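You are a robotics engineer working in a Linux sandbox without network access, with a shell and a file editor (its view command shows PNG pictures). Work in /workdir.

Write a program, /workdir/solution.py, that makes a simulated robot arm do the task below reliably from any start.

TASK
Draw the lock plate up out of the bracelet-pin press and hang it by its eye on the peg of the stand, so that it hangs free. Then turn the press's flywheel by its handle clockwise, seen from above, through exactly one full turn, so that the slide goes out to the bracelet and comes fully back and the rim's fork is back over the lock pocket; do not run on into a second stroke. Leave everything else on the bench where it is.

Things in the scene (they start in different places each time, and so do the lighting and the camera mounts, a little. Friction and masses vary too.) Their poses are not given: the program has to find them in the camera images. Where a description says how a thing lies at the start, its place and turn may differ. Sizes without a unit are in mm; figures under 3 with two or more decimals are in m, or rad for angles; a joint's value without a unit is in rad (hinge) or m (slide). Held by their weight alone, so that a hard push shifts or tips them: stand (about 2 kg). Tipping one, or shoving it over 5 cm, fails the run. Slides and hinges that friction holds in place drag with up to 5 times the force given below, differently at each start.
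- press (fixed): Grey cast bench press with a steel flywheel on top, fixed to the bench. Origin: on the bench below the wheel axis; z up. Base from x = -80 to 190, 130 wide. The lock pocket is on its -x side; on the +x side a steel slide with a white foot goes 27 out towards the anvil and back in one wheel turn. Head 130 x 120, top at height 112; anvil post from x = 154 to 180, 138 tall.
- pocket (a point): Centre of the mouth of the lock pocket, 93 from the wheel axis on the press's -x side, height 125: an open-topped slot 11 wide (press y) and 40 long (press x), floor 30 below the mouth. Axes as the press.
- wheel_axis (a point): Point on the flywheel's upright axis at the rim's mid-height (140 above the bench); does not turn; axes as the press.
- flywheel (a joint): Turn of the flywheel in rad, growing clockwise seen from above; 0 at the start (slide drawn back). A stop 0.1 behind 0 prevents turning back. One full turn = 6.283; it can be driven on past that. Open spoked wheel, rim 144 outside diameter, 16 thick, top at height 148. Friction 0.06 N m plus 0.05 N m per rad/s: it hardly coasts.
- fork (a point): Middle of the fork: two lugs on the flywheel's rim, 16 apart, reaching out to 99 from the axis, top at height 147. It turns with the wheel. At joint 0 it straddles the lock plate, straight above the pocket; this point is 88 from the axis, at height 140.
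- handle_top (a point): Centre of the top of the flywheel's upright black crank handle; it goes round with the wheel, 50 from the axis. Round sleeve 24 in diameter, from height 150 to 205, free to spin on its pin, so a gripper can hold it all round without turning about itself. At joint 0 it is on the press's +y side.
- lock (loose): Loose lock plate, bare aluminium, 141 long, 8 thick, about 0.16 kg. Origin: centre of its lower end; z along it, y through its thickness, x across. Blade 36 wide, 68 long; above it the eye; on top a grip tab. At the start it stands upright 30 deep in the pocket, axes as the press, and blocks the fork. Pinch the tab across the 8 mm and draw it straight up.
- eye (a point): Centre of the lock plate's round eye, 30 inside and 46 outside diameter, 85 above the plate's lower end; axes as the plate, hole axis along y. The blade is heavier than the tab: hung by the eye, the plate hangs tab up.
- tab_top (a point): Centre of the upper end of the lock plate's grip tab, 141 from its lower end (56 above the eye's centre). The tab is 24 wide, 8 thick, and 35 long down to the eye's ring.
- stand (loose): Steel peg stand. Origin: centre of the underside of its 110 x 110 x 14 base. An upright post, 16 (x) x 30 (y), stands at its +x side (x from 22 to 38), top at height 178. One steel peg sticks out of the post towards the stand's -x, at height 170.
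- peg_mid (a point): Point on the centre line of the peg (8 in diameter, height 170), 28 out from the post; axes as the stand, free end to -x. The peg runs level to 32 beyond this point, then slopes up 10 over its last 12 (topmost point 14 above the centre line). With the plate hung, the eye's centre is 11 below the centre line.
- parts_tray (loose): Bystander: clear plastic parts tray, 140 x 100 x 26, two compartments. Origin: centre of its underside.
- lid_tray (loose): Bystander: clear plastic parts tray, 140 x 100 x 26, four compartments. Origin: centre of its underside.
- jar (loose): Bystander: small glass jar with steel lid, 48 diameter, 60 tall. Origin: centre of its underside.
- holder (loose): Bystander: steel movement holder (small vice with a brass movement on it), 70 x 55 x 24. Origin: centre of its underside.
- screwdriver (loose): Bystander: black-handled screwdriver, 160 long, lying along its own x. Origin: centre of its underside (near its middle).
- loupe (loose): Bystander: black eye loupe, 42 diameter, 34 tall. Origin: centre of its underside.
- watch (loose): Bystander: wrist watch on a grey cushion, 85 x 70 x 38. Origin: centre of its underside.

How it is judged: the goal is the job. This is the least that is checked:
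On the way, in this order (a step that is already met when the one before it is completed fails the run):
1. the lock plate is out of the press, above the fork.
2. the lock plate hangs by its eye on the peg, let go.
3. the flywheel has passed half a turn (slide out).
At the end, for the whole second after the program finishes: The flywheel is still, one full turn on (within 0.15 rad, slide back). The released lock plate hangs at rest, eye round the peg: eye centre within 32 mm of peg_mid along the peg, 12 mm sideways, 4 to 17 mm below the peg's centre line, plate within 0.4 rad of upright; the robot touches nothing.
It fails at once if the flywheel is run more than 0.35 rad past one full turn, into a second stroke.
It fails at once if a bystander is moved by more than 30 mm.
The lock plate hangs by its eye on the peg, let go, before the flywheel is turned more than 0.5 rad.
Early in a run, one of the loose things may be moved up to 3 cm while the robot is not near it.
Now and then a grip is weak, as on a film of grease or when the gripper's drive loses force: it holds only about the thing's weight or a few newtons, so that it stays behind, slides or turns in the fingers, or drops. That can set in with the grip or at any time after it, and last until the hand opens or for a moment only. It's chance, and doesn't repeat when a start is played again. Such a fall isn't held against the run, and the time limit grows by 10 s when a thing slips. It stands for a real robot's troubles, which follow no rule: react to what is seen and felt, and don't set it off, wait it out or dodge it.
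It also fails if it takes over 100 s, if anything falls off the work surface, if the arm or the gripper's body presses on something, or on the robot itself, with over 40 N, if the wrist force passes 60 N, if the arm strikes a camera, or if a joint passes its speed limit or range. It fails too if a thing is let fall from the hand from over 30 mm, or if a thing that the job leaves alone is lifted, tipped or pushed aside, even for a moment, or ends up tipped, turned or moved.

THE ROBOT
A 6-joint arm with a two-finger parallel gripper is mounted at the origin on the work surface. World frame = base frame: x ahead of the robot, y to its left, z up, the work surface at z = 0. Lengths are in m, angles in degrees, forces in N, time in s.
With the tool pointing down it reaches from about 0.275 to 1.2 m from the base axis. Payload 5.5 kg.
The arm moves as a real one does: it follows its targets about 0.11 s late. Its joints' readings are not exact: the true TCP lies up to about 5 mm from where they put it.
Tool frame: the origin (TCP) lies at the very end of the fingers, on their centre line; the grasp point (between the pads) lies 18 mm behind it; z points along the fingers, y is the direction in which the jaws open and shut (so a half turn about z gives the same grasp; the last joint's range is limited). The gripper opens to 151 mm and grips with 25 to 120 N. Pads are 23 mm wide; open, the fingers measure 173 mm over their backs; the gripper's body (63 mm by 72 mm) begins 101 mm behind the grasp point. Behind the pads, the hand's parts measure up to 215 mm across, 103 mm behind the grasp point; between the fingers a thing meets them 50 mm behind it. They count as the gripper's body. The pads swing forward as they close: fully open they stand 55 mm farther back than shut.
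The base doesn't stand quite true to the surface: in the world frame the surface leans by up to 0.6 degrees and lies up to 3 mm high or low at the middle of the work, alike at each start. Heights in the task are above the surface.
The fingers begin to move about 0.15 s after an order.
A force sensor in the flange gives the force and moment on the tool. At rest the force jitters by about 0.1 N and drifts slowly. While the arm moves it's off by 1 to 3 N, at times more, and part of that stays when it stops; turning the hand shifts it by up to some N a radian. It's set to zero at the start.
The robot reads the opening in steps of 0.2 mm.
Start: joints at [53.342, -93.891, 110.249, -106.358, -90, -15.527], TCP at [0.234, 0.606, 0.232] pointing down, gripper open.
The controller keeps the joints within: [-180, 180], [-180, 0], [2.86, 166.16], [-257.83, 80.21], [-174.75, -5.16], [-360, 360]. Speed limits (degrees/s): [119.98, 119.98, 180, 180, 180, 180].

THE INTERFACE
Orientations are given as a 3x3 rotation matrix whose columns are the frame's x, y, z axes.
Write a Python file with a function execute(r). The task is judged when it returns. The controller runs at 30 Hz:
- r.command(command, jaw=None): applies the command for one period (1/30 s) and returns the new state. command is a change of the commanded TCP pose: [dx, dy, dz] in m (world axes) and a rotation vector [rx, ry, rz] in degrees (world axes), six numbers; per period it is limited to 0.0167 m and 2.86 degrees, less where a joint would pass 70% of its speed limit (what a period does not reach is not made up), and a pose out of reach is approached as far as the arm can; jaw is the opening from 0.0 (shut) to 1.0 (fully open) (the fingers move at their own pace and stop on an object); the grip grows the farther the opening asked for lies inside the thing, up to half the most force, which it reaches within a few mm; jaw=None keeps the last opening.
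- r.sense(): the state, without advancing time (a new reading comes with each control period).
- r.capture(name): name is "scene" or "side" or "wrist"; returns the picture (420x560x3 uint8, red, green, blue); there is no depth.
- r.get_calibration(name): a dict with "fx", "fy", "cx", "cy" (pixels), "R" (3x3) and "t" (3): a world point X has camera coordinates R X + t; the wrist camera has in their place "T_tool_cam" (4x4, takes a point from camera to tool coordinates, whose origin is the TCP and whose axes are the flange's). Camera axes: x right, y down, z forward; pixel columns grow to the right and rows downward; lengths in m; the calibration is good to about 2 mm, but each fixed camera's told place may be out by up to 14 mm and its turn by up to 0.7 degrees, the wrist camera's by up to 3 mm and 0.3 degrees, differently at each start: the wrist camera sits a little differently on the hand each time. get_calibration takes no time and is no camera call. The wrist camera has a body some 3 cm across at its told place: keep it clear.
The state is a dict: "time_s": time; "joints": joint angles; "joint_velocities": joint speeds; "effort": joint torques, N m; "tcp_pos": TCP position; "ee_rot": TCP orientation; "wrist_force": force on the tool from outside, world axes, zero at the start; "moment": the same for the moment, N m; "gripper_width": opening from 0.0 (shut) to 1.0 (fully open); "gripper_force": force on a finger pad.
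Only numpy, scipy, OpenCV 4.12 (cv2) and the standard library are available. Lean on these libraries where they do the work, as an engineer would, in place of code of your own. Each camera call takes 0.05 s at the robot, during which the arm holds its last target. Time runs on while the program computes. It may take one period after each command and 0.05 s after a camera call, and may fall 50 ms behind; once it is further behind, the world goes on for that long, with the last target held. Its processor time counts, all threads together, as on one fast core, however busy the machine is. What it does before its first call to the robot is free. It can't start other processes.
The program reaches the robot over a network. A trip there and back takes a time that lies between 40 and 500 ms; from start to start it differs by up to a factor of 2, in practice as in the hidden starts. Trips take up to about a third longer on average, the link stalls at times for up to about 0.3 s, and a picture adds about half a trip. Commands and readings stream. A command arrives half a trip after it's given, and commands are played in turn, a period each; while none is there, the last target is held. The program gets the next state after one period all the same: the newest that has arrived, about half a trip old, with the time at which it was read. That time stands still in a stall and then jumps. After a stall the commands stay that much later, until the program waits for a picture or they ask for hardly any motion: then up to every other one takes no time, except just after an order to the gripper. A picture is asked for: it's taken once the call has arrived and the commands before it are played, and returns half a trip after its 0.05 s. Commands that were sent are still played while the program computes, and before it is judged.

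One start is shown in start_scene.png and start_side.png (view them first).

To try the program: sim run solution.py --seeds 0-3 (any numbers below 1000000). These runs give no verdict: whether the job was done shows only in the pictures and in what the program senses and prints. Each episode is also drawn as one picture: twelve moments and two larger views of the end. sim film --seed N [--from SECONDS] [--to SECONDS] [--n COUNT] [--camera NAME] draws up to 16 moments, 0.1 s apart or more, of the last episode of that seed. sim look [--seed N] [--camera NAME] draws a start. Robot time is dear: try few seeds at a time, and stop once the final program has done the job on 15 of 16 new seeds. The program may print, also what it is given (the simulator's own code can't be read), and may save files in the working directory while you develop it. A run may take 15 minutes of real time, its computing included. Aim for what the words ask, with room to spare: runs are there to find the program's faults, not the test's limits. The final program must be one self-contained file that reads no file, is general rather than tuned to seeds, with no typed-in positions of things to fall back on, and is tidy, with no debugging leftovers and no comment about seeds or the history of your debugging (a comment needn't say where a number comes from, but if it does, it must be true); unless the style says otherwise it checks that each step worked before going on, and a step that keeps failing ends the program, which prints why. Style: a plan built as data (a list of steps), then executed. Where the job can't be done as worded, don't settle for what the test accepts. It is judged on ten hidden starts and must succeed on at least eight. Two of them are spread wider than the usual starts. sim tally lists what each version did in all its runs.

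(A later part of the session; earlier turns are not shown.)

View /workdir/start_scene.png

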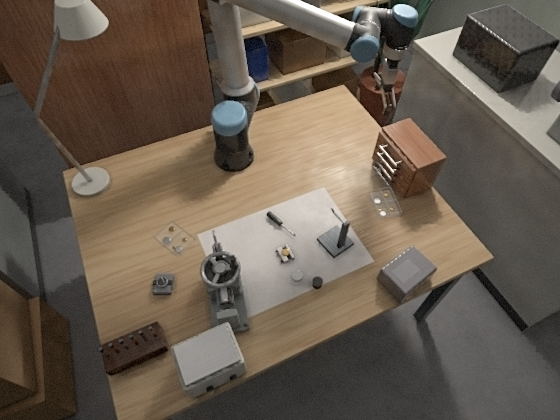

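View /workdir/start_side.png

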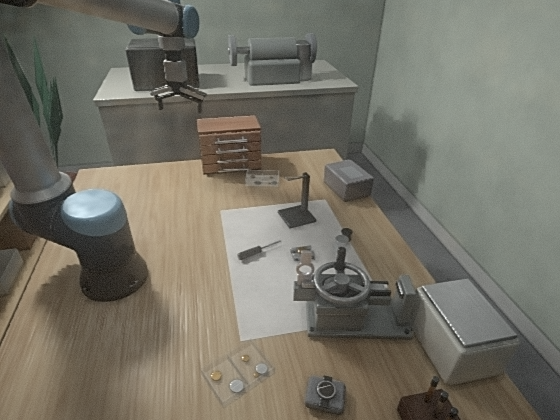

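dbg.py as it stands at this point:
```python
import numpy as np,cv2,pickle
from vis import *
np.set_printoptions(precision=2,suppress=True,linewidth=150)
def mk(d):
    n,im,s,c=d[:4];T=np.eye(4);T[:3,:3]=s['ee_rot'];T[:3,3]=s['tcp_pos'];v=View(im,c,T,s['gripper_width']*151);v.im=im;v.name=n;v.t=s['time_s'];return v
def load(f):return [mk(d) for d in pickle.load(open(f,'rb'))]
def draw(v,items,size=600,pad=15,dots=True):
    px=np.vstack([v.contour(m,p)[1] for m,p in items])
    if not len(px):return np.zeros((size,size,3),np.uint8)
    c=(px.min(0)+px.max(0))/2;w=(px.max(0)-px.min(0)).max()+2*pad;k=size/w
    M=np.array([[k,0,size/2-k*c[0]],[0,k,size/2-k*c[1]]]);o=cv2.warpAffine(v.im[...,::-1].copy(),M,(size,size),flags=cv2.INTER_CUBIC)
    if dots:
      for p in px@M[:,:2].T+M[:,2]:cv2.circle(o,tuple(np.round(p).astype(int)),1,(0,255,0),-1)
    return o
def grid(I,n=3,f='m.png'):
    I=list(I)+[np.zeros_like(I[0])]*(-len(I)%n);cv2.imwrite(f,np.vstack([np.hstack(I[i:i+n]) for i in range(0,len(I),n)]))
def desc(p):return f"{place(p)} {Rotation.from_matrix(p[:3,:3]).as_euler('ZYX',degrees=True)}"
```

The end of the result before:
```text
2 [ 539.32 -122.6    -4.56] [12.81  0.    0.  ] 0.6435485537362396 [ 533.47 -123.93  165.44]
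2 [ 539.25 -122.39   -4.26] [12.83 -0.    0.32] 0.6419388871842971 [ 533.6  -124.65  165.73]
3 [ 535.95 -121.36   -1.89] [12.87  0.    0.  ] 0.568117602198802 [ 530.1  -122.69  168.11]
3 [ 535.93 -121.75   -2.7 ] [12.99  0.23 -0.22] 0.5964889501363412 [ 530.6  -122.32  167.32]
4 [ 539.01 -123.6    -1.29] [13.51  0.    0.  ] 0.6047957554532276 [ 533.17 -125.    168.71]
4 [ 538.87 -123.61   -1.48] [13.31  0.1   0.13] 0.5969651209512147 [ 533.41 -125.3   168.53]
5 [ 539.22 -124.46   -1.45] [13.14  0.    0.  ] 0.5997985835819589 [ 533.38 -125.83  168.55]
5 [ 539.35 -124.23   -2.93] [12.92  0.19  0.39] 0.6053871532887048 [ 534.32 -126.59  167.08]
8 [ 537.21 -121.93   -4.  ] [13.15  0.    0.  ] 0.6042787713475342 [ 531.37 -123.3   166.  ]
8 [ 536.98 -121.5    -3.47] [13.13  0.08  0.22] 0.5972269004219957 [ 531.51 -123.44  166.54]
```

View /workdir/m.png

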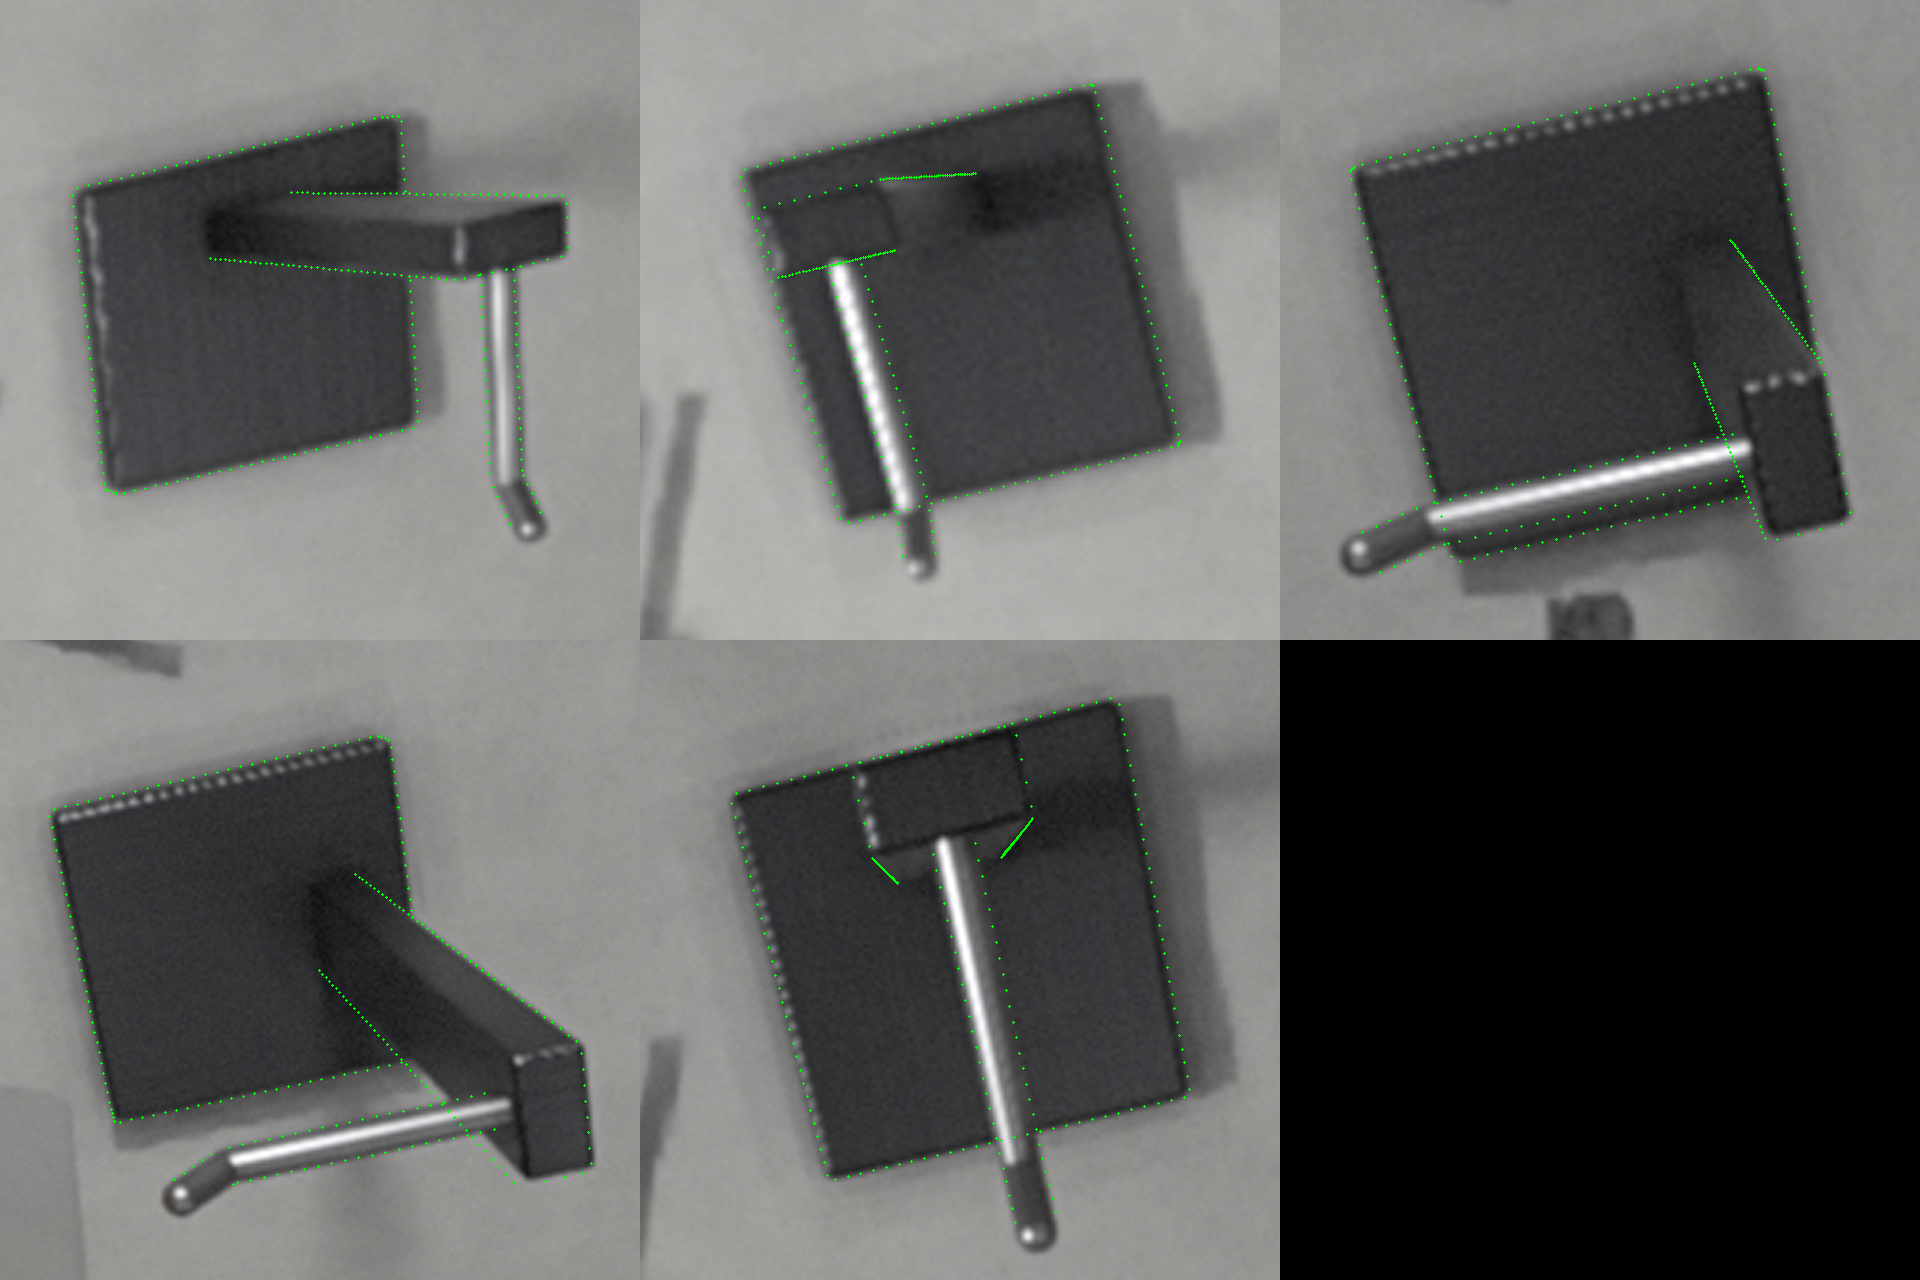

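```bash
cd /workdir; cat > arm.py <<'E'

# ---------------------------------------------------------------- motion

class StepFailed(Exception):
    """A step's check did not hold."""


class Arm:
    """Smooth, watched motion on top of the controller's small steps."""

    RATE = 30

    def __init__(self, robot):
        self.robot = robot
        self.state = robot.sense()
        self.target = self.pose

    @property
    def pose(self):
        return np.vstack([np.c_[self.state["ee_rot"], self.state["tcp_pos"]], (0, 0, 0, 1)])

    @property
    def opening(self):
        return self.state["gripper_width"] * JAW_SPAN

    @property
    def force(self):
        return np.array(self.state["wrist_force"])

    def step(self, goal, opening=None):
        turn = Rotation.from_matrix(goal[:3, :3] @ self.target[:3, :3].T).as_rotvec(degrees=True)
        jaw = None if opening is None else opening / JAW_SPAN
        self.state = self.robot.command(np.r_[goal[:3, 3] - self.target[:3, 3], turn], jaw)
        self.target = goal

    def hold(self, seconds):
        """Keep still; returns the mean wrist force."""
        forces = []
        for _ in range(round(seconds * self.RATE)):
            self.step(self.target)
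            forces.append(self.force)
        return np.mean(forces, axis=0)

    def move(self, goal, speed=220, opening=None, stop=lambda: False, settle=True):
        """Go straight to a pose at a mean speed in mm/s. False if stop() cut it short."""
        start = self.target
        shift = place(goal) - place(start)
        turn = Rotation.from_matrix(start[:3, :3].T @ goal[:3, :3]).as_rotvec(degrees=True)
        seconds = max(norm(shift) / speed, norm(turn) / 48, np.sqrt(norm(shift) / 250), 0.2)
        for share in (1 - np.cos(np.linspace(0, np.pi, round(seconds * self.RATE) + 1)[1:])) / 2:
            self.step(frame(share * shift) @ start @ twist(np.r_[0, 0, 0, share * turn]), opening)
            if stop():
                return False
        for _ in range(45 if settle else 0):
            if norm(place(self.pose) - place(goal)) < 0.5 and norm(self.state["joint_velocities"]) < 0.7:
                break
            self.step(goal)
            if stop():
                return False
        return True

    def set_jaws(self, opening):
        """Order an opening in mm and wait until the fingers have stopped."""
        self.step(self.target, opening)
        self.hold(0.6)
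        for _ in range(15):
            before, then = self.opening, self.state["time_s"]
            self.hold(0.2)
            if abs(self.opening - before) < 0.3 and self.state["time_s"] > then + 0.1:
                break

    def look(self, camera="wrist"):
        image = self.robot.capture(camera)
        self.state = self.robot.sense()
        return View(image, self.robot.get_calibration(camera), self.pose, self.opening)

E
cat > job0.py <<'E'
def down(at,z=0): return frame(at,z=z,x=180)
def execute(r):
    a=Arm(r)
    a.move(frame((0,0,150))@a.target,settle=False)
    V=[]
    for y in (170,-130):
        a.move(down((570,y,560)));V.append(a.look())
    F=(20,20,3,0,0,10)
    P,s=best_fit(PRESS,search(PRESS_OUTLINES,V,(280,-480),(800,480),count=2),V,F);print(place(P),heading(P),s)
    S,s=best_fit(STAND,search(STAND_OUTLINES,V,(280,-480),(800,480)),V,F);print(place(S),heading(S),s)
    V=[]
    for y in (-60,60):
        a.move(P@down((-45,y,290)));V.append(a.look())
    P,s=fit(PRESS,P,V,F);print(place(P),heading(P),s)
    L,s=fit(PLATE,P@frame(EYE_IN_PRESS),V,(1,2,.3,2,1,2),(4,3,2));print(place(inv(P)@L),s)
    G=L@frame((0,0,28));G[:3,:3]=(P@down((0,0,0)))[:3,:3]
    a.move(frame((0,0,45))@G,opening=40);a.set_jaws(40)
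    a.move(G,60);a.look();print('f',a.hold(.2));a.set_jaws(0);print('grip',a.opening,a.state['gripper_force'],a.hold(.2));a.look()
    a.move(frame((0,0,125))@G,70);print('lift',a.opening,a.hold(.2));a.look();a.look('side');a.look('scene')
    a.move(S@down((-110,-30,335),90));V=[a.look()]
    a.move(S@down((-90,0,208),90));V.append(a.look());a.look('side');a.look('scene')
    S,s=fit(STAND,S,V,F);print(place(S),heading(S),s)
    for p,v in (((-62,0,180),60),((-48,0,179),30),((-34,0,171),30),((-6,0,170),30),((-6,0,161),20)):
        a.move(S@down(np.add(p,(0,0,28)),90),v);print(p,a.hold(.2))
    a.look();a.set_jaws(30);print(a.hold(.2))
    a.move(S@down((-6,0,290),90));a.move(S@down((-100,-30,290),90),opening=151);a.look();a.look('side');a.look('scene')
    a.move(P@down((-45,0,290)));P,s=fit(PRESS,P,[a.look()],F);print(place(P),heading(P),s)
    a.move(P@down((0,50,230)),opening=60);a.set_jaws(60);a.move(P@down((0,50,172)),60);f0=a.hold(.2);a.set_jaws(15);print(a.opening,a.state['gripper_force'],a.hold(.2)-f0);a.look()
    G=a.target
    for d in (1,-1,0):
        a.move(G@frame((0,d,0)));print('y',d,G[:3,:3].T@(a.hold(.3)-f0),place(inv(G)@a.pose))
    print('turn',a.state['time_s'])
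    u=np.linspace(0,1,300)
    for k,th in enumerate(2*np.pi*(u*u*(3-2*u))):
        a.step(P@down((50*np.sin(th),50*np.cos(th),172)))
        if k%15==0:print(round(th,2),P[:3,:3].T@(a.force-f0),a.opening,a.state['gripper_force'])
        if norm(a.force-f0)>35:break
    a.hold(.6);print(a.hold(.2)-f0);a.set_jaws(60);a.move(P@down((0,50,240)));a.move(P@down((-45,0,290)),opening=151)
    W,s=fit(WHEEL,P,[a.look()],(2,2,1,0,0,10));print(heading(inv(P)@W),s)
E
cat > logtail.py <<'E'

_execute=execute
def execute(r):
    import pickle,time as _t,hashlib
    np.set_printoptions(precision=2,suppress=True)
    D=[];L=[]
    class W:
        def sense(s):return r.sense()
        def get_calibration(s,n):return r.get_calibration(n)
        def command(s,c,jaw=None):
            x=r.command(c,jaw);L.append(x);return x
        def capture(s,n):
            im=r.capture(n);D.append((n,im,r.sense(),r.get_calibration(n)));return im
    tag=hashlib.md5(repr(r.get_calibration('scene')['fx']).encode()+r.get_calibration('scene')['t'].tobytes()).hexdigest()[:4]
    print('tag',tag)
    try:_execute(W())
    finally:
        pickle.dump(D,open(f'data/{tag}.pkl','wb'));pickle.dump(L,open(f'data/{tag}.log','wb'))
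E
cat vis.py arm.py job0.py logtail.py > dev.py; sim run dev.py --seeds 0-1
```

```text
seed 0: ran (68.03 s, 0.95 s of it while the program computed)
  peaks (forces smoothed over 0.04 s; joint_speed as a share of its limit): {'wrist_N': 23.1, 'joint_speed': 0.65}
  printed:
    tag 45a4
    [434.71 288.24  -1.12] -27.9752849829778 0.5270533915976193
    [ 534.83 -104.89   -2.44] 13.01398482802392 0.5985566836939816
    [437.34 288.69   2.88] -27.383750527783697 0.544737612588808
    [-93.22   0.08 180.04] 0.43223206907140777
    f [  6.78 -11.43   0.16]
    grip 4.868448275862069 61.16670308634639 [  7.16 -10.89   5.56]
    lift 4.868448275862069 [  6.84 -11.18  -1.64]
    [ 535.28 -105.42   -3.25] 13.158401288181262 0.20580433056796774
    (-62, 0, 180) [-5.61 -0.55 -1.46]
    (-48, 0, 179) [-9.95 -1.18 -1.93]
    (-34, 0, 171) [-6.12  0.81 -1.2 ]
    (-6, 0, 170) [-8.52  4.84 -1.09]
    (-6, 0, 161) [-5.27 -0.33 -1.26]
    [-5.39 -0.34  0.37]
    [437.22 288.77   2.86] -27.561861177608545 0.5757482272415773
    20.58025862068966 59.85196243313112 [-4.19 -4.77  9.62]
    y 1 [ 0.35 -3.32 -3.28] [ 0.34  0.45 -0.56]
    y -1 [ -2.83  15.92 -16.37] [ 0.34 -0.32 -0.46]
    y 0 [-0.93  6.57 -9.6 ] [ 0.36  0.07 -0.51]
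    turn 52.5167
    0.0 [-0.94 -6.52  9.67] 20.58025862068966 60.79136132306303
    0.05 [-3.52 -7.03 11.16] 20.58025862068966 60.9370986247086
    0.18 [-4.12 -7.25 11.41] 20.58025862068966 60.959073876729235
    0.38 [-5.77 -7.16 12.63] 20.58025862068966 61.03131407580804
    0.66 [-7.4  -6.14 12.1 ] 20.58025862068966 61.076882918860065
    0.99 [-9.27 -3.41  9.75] 20.58025862068966 60.970638094077
    1.37 [-6.8   0.84  6.65] 20.58025862068966 60.41074433338508
    1.78 [-2.34  3.83  1.28] 20.35896551724138 60.006021296826475
    2.22 [ 3.33  3.69 -3.13] 20.35896551724138 60.268908266307335
    2.69 [ 5.4   0.29 -3.75] 20.35896551724138 60.369654508940584
    3.16 [ 6.24 -4.62 -1.46] 20.35896551724138 60.52685477105115
    3.63 [ 3.27 -8.43  3.58] 20.35896551724138 61.17719820831553
    4.09 [ -2.33 -10.21   8.02] 20.35896551724138 61.82752294247621
    4.53 [-5.25 -6.92  9.61] 20.35896551724138 62.0395701432426
    4.94 [-5.81 -5.    9.23] 20.35896551724138 62.05440477206139
    5.32 [-4.45 -2.51  7.81] 20.35896551724138 62.04406336808461
    5.65 [-3.3  -2.84  8.53] 20.35896551724138 62.030138372210786
    5.92 [-2.2  -4.18  9.16] 20.35896551724138 62.03559120796854
    6.12 [-2.56 -5.43  9.85] 20.35896551724138 62.19400277361274
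    6.24 [-2.92 -6.54 11.16] 20.35896551724138 62.336059725203086
    [-6.45 -4.56 11.32]
    -0.33121742951454675 0.5884391537655387
seed 1: stopped at 29.77 s: the force at the wrist passed 60 N (29.77 s, 1.07 s of it while the program computed)
  peaks (forces smoothed over 0.04 s; joint_speed as a share of its limit): {'wrist_N': 60.39, 'joint_speed': 0.41}
  printed:
    tag 7fcb
    [ 452.7  -165.79   -0.6 ] 25.79775699333017 0.4918816933099746
    [616.26 184.89 -12.2 ] -5.097377629450566 0.48002375631261684
    [ 450.55 -165.85   -0.31] 25.6167521948457 0.5098862988525965
    [-92.79   0.22 179.99] 0.36817263909983533
    f [-4.33 -0.96  0.34]
    grip 4.647155172413794 61.35325353476219 [-4.38 -0.85  5.68]
    lift 4.647155172413794 [-4.23 -0.9  -2.2 ]
    [619.86 177.78 -15.7 ] -4.927677890564454 0.275640849000266
    (-62, 0, 180) [ 1.17  1.32 -1.9 ]
    (-48, 0, 179) [-6.5   1.66  4.27]
    (-34, 0, 171) [-20.4    2.33  40.54]
    (-6, 0, 170) [-23.15   3.05  49.7 ]
seed 0 drawn, picture: /workdir/pics/film_4_0.png
seed 1 drawn, picture: /workdir/pics/film_4_1.png
2 run
```

```bash
cd /workdir; cat > t3.py <<'E'
from dbg import *
I=[]
for t in ('45a4','7fcb'):
    V=load(f'data/{t}.pkl');print([(i,v.name,round(v.t,1)) for i,v in enumerate(V)])
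    I+=[V[i].im[...,::-1] for i in (0,1,5,6,9,10)]
grid(I)
E
python3 t3.py
```

View /workdir/m.png

```text
[(0, 'wrist', 4.0), (1, 'wrist', 6.2), (2, 'wrist', 10.1), (3, 'wrist', 11.5), (4, 'wrist', 14.8), (5, 'wrist', 16.4), (6, 'wrist', 19.1), (7, 'side', 19.4), (8, 'scene', 19.8), (9, 'wrist', 23.4), (10, 'wrist', 25.1), (11, 'side', 25.4), (12, 'scene', 25.8), (13, 'wrist', 34.0), (14, 'wrist', 37.5), (15, 'side', 37.9), (16, 'scene', 38.2), (17, 'wrist', 41.7), (18, 'wrist', 46.5), (19, 'wrist', 66.6)]
[(0, 'wrist', 3.9), (1, 'wrist', 5.8), (2, 'wrist', 8.7), (3, 'wrist', 9.9), (4, 'wrist', 13.0), (5, 'wrist', 14.5), (6, 'wrist', 17.0), (7, 'side', 17.2), (8, 'scene', 17.4), (9, 'wrist', 19.7), (10, 'wrist', 21.0), (11, 'side', 21.2), (12, 'scene', 21.4)]
```

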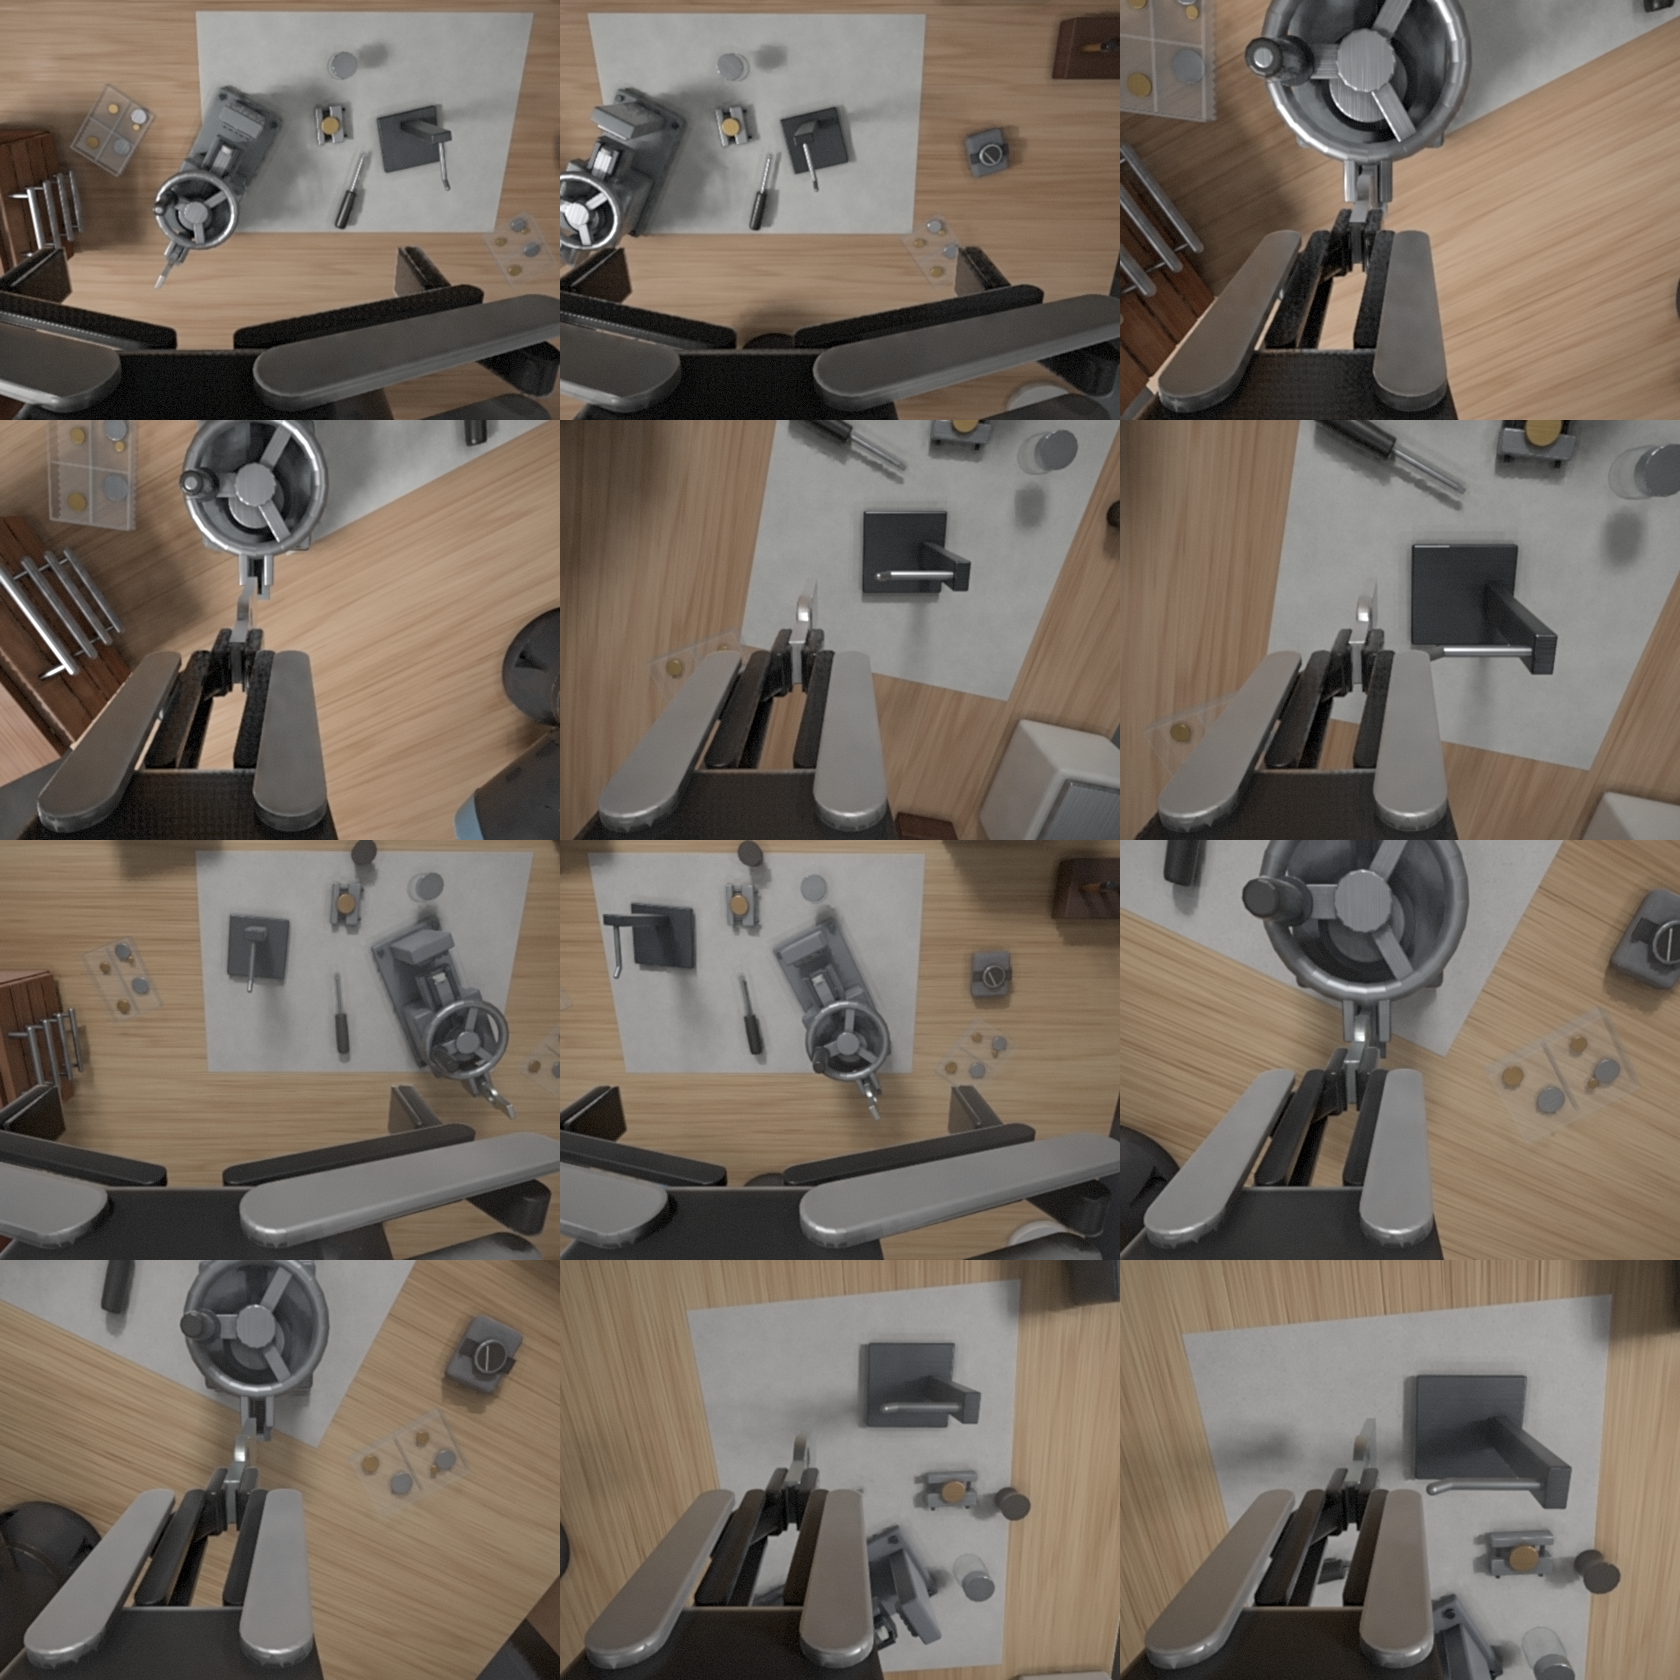

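```bash
cd /workdir; cat > t3.py <<'E'
from dbg import *
I=[]
H=inv(frame((0,0,28),x=180))
for t in ('45a4','7fcb'):
    V=load(f'data/{t}.pkl')
    for i in (6,10):I.append(cv2.resize(V[i].im[145:285,170:310,::-1],(480,480),interpolation=cv2.INTER_CUBIC))
    I.append(draw(V[10],[(PLATE,V[10].tool@H)],480))
    for i in (7,8,11,12):I.append(draw(V[i],[(PLATE,V[i].tool@H)],480,dots=i>10,pad=25))
    I.append(draw(V[7],[(PLATE,V[7].tool@H)],480,pad=25))
    for i in (5,6,9,10):
        p,s=fit(PLATE,V[i].tool@H,[V[i]],(2,2,5,.5,5,.5),(5,3,2));print(desc(inv(V[i].tool@H)@p),s)
grid(I,4)
for t in ('45a4','7fcb'):
    L=pickle.load(open(f'data/{t}.log','rb'))
    for s in L[330:700:12]:print(round(s['time_s'],2),s['wrist_force'],s['moment']*1000,round(s['gripper_width']*151,1),round(s['gripper_force'],1))
E
python3 t3.py
```

View /workdir/m.png

```text
[-0.97 -0.09 -0.13] [0.02 0.55 0.4 ] 0.5144703302306939
[-0.25 -0.4  -0.8 ] [-0.07 -0.47  0.19] 0.44018908231303844
[-0.31 -0.17 -0.8 ] [-0.03 -0.77  0.22] 0.37735988635727774
[-0.52 -0.14 -0.75] [-0.01 -0.52  0.23] 0.3898171417447656
[0.2  0.59 2.45] [ 0.11  0.8  -0.86] 0.4046512455691468
[-0.23  1.52  1.12] [-0.07  0.3  -0.3 ] 0.4415471511915972
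[-0.33  1.39  0.46] [-0.07  1.45  0.04] 0.34621999982845775
[-0.04  1.43  0.57] [-0.07  0.6  -0.15] 0.40770969862356116
13.24 [  7.38 -11.06   0.09] [-386.78 -254.8  -125.43] 40.1 0.0
13.64 [  7.32 -11.15  -0.03] [-389.39 -251.02 -122.92] 40.1 0.0
14.05 [  6.46 -10.7    0.28] [-389.65 -227.01 -126.13] 40.1 0.0
14.45 [  6.74 -11.44  -0.15] [-403.31 -241.91 -124.33] 40.1 0.0
15.19 [  6.85 -11.25   0.13] [-394.45 -234.76 -117.64] 40.1 0.0
15.59 [  6.64 -11.68  11.1 ] [-217.42  -98.7  -131.99] 6.2 34.4
16.0 [  7.29 -10.9    5.58] [-261.62 -282.25 -113.78] 4.9 61.2
16.74 [  7.56 -10.87   1.58] [-259.38 -455.54 -109.56] 4.9 60.5
17.16 [  6.55 -10.71  -1.62] [-391.04 -233.33 -102.06] 4.9 60.2
17.54 [  6.94 -10.46  -2.64] [-379.33 -231.61 -124.32] 4.9 60.2
17.94 [  6.77 -10.67  -0.97] [-394.17 -240.14 -114.99] 4.9 60.2
18.35 [  6.97 -11.4   -1.27] [-403.27 -227.43 -130.78] 4.9 60.2
18.76 [  6.79 -11.11  -1.6 ] [-384.91 -237.04 -121.28] 4.9 60.2
20.16 [  6.87 -10.98  -1.54] [-257.68 -223.19 -127.43] 4.9 60.2
20.56 [ 7.08 -8.5  -1.86] [-226.16 -222.14  -99.25] 4.9 60.2
20.96 [ 7.16 -6.41 -1.29] [-151.35 -235.17  -92.38] 4.9 60.2
21.36 [ 4.37 -1.78 -0.16] [ -88.11 -147.95  -42.24] 4.9 60.2
21.77 [ 1.05  1.38 -0.32] [-51.22 -23.83 -12.65] 4.9 60.2
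22.13 [-2.66 -0.33 -1.41] [-104.3    91.51    8.34] 4.9 60.2
22.55 [-5.07  1.28 -2.03] [254.14 217.16   9.98] 4.9 60.2
22.95 [-5.41 -0.2  -1.4 ] [-64.62 195.98  13.63] 4.9 60.2
23.72 [-5.87 -0.72  0.83] [-116.34  231.84    2.54] 4.9 60.2
24.06 [-6.01  0.08 -2.3 ] [-43.5  195.52   8.36] 4.9 60.2
24.49 [-5.48 -1.19  0.36] [-133.94  163.42    4.61] 4.9 60.2
25.93 [-5.62 -0.43 -0.91] [-25.8  217.37  16.28] 4.9 60.2
26.32 [-5.64 -0.67 -1.43] [-32.43 187.16  -3.14] 4.9 60.2
26.73 [-5.58 -0.56 -1.46] [-49.03 213.9    0.77] 4.9 60.2
27.12 [-5.63 -0.67 -1.66] [-39.94 205.1    6.32] 4.9 60.2
27.52 [-9.79 -1.91 -1.26] [-737.89 2094.92  -52.95] 4.6 60.5
27.92 [-9.85 -1.24 -2.03] [-297.88 1939.76  -51.34] 4.6 60.4
28.32 [-9.96 -1.31 -1.92] [-273.13 1975.01  -46.29] 4.6 60.4
13.18 [-4.33 -1.03  0.14] [-23.3   45.21 -11.91] 40.1 0.0
13.56 [-4.25 -0.95  0.23] [-30.44  45.89  -3.75] 27.0 0.0
13.97 [-4.49 -0.98  5.47] [-67.94 110.47  -1.88] 4.6 61.4
14.59 [-4.29 -0.84  5.64] [-65.76  96.97   0.53] 4.6 61.4
14.99 [-4.07 -1.24 -2.24] [-19.32  46.47 -21.59] 4.6 60.3
15.38 [-3.53 -1.75 -2.46] [-31.13  62.05  -9.85] 4.6 60.3
15.79 [-4.15 -0.72 -3.7 ] [ 0.05 68.91 -2.71] 4.6 60.3
16.19 [-4.47 -1.08 -2.16] [-31.94  45.06  -9.18] 4.6 60.3
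16.58 [-4.25 -0.97 -2.33] [-16.83  51.76   4.3 ] 4.6 60.3
17.64 [-4.8  -1.77 -2.36] [-196.41  108.96  -13.78] 4.6 60.3
18.04 [-3.49 -1.37 -2.28] [-213.2   101.01   -6.09] 4.6 60.3
18.43 [-1.26 -1.34 -1.39] [-64.64  30.48   5.69] 4.6 60.3
18.84 [ 0.01  1.56 -1.58] [111.35 -37.61  -4.48] 4.6 60.3
19.24 [ 2.25  2.   -1.99] [220.66 -78.68 -14.64] 4.6 60.3
19.86 [ 1.15  0.81 -2.01] [-20.    12.1   -7.93] 4.6 60.3
20.25 [ 1.67  1.84 -0.66] [-56.29  29.25  -9.46] 4.6 60.3
20.66 [ 1.25  1.02 -3.39] [ 58.99 -59.24  -7.09] 4.6 60.3
21.71 [ 0.    1.57 -1.37] [ 45.33 156.85   4.57] 4.6 60.3
22.11 [ 1.94  1.61 -2.09] [ -40.17 -132.21  -11.16] 4.6 60.3
22.5 [ 1.05  1.41 -1.8 ] [ -1.98  -2.32 -15.16] 4.6 60.3
22.91 [-4.29  2.   -0.45] [ 173.27 2356.23   -2.9 ] 4.6 60.5
23.3 [-6.61  1.85  4.33] [ 131.67 3132.55   -9.1 ] 4.6 65.4
23.7 [-6.63  1.79  4.16] [ 127.01 3110.66   -1.86] 4.6 65.3
24.11 [-6.53  1.78  4.16] [ 142.88 3104.46  -10.34] 4.6 65.3
24.51 [-6.44  1.8   4.26] [ 128.76 3107.96  -17.71] 4.6 65.3
24.91 [-11.73   1.54  13.19] [ 105.89 5087.4     7.17] 4.6 71.3
25.31 [-18.43   2.38  39.01] [ 524.1  7790.71   16.02] 4.6 92.9
25.71 [-20.15   2.58  40.52] [ 483.23 8312.53   17.25] 4.6 94.0
26.1 [-20.37   2.42  40.53] [ 478.82 8323.73   20.53] 4.6 94.0
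26.5 [-20.34   2.51  40.49] [ 487.22 8315.19   13.85] 4.6 94.0
26.8 [-20.44   2.3   40.61] [ 487.02 8330.17   36.82] 4.6 94.0
```

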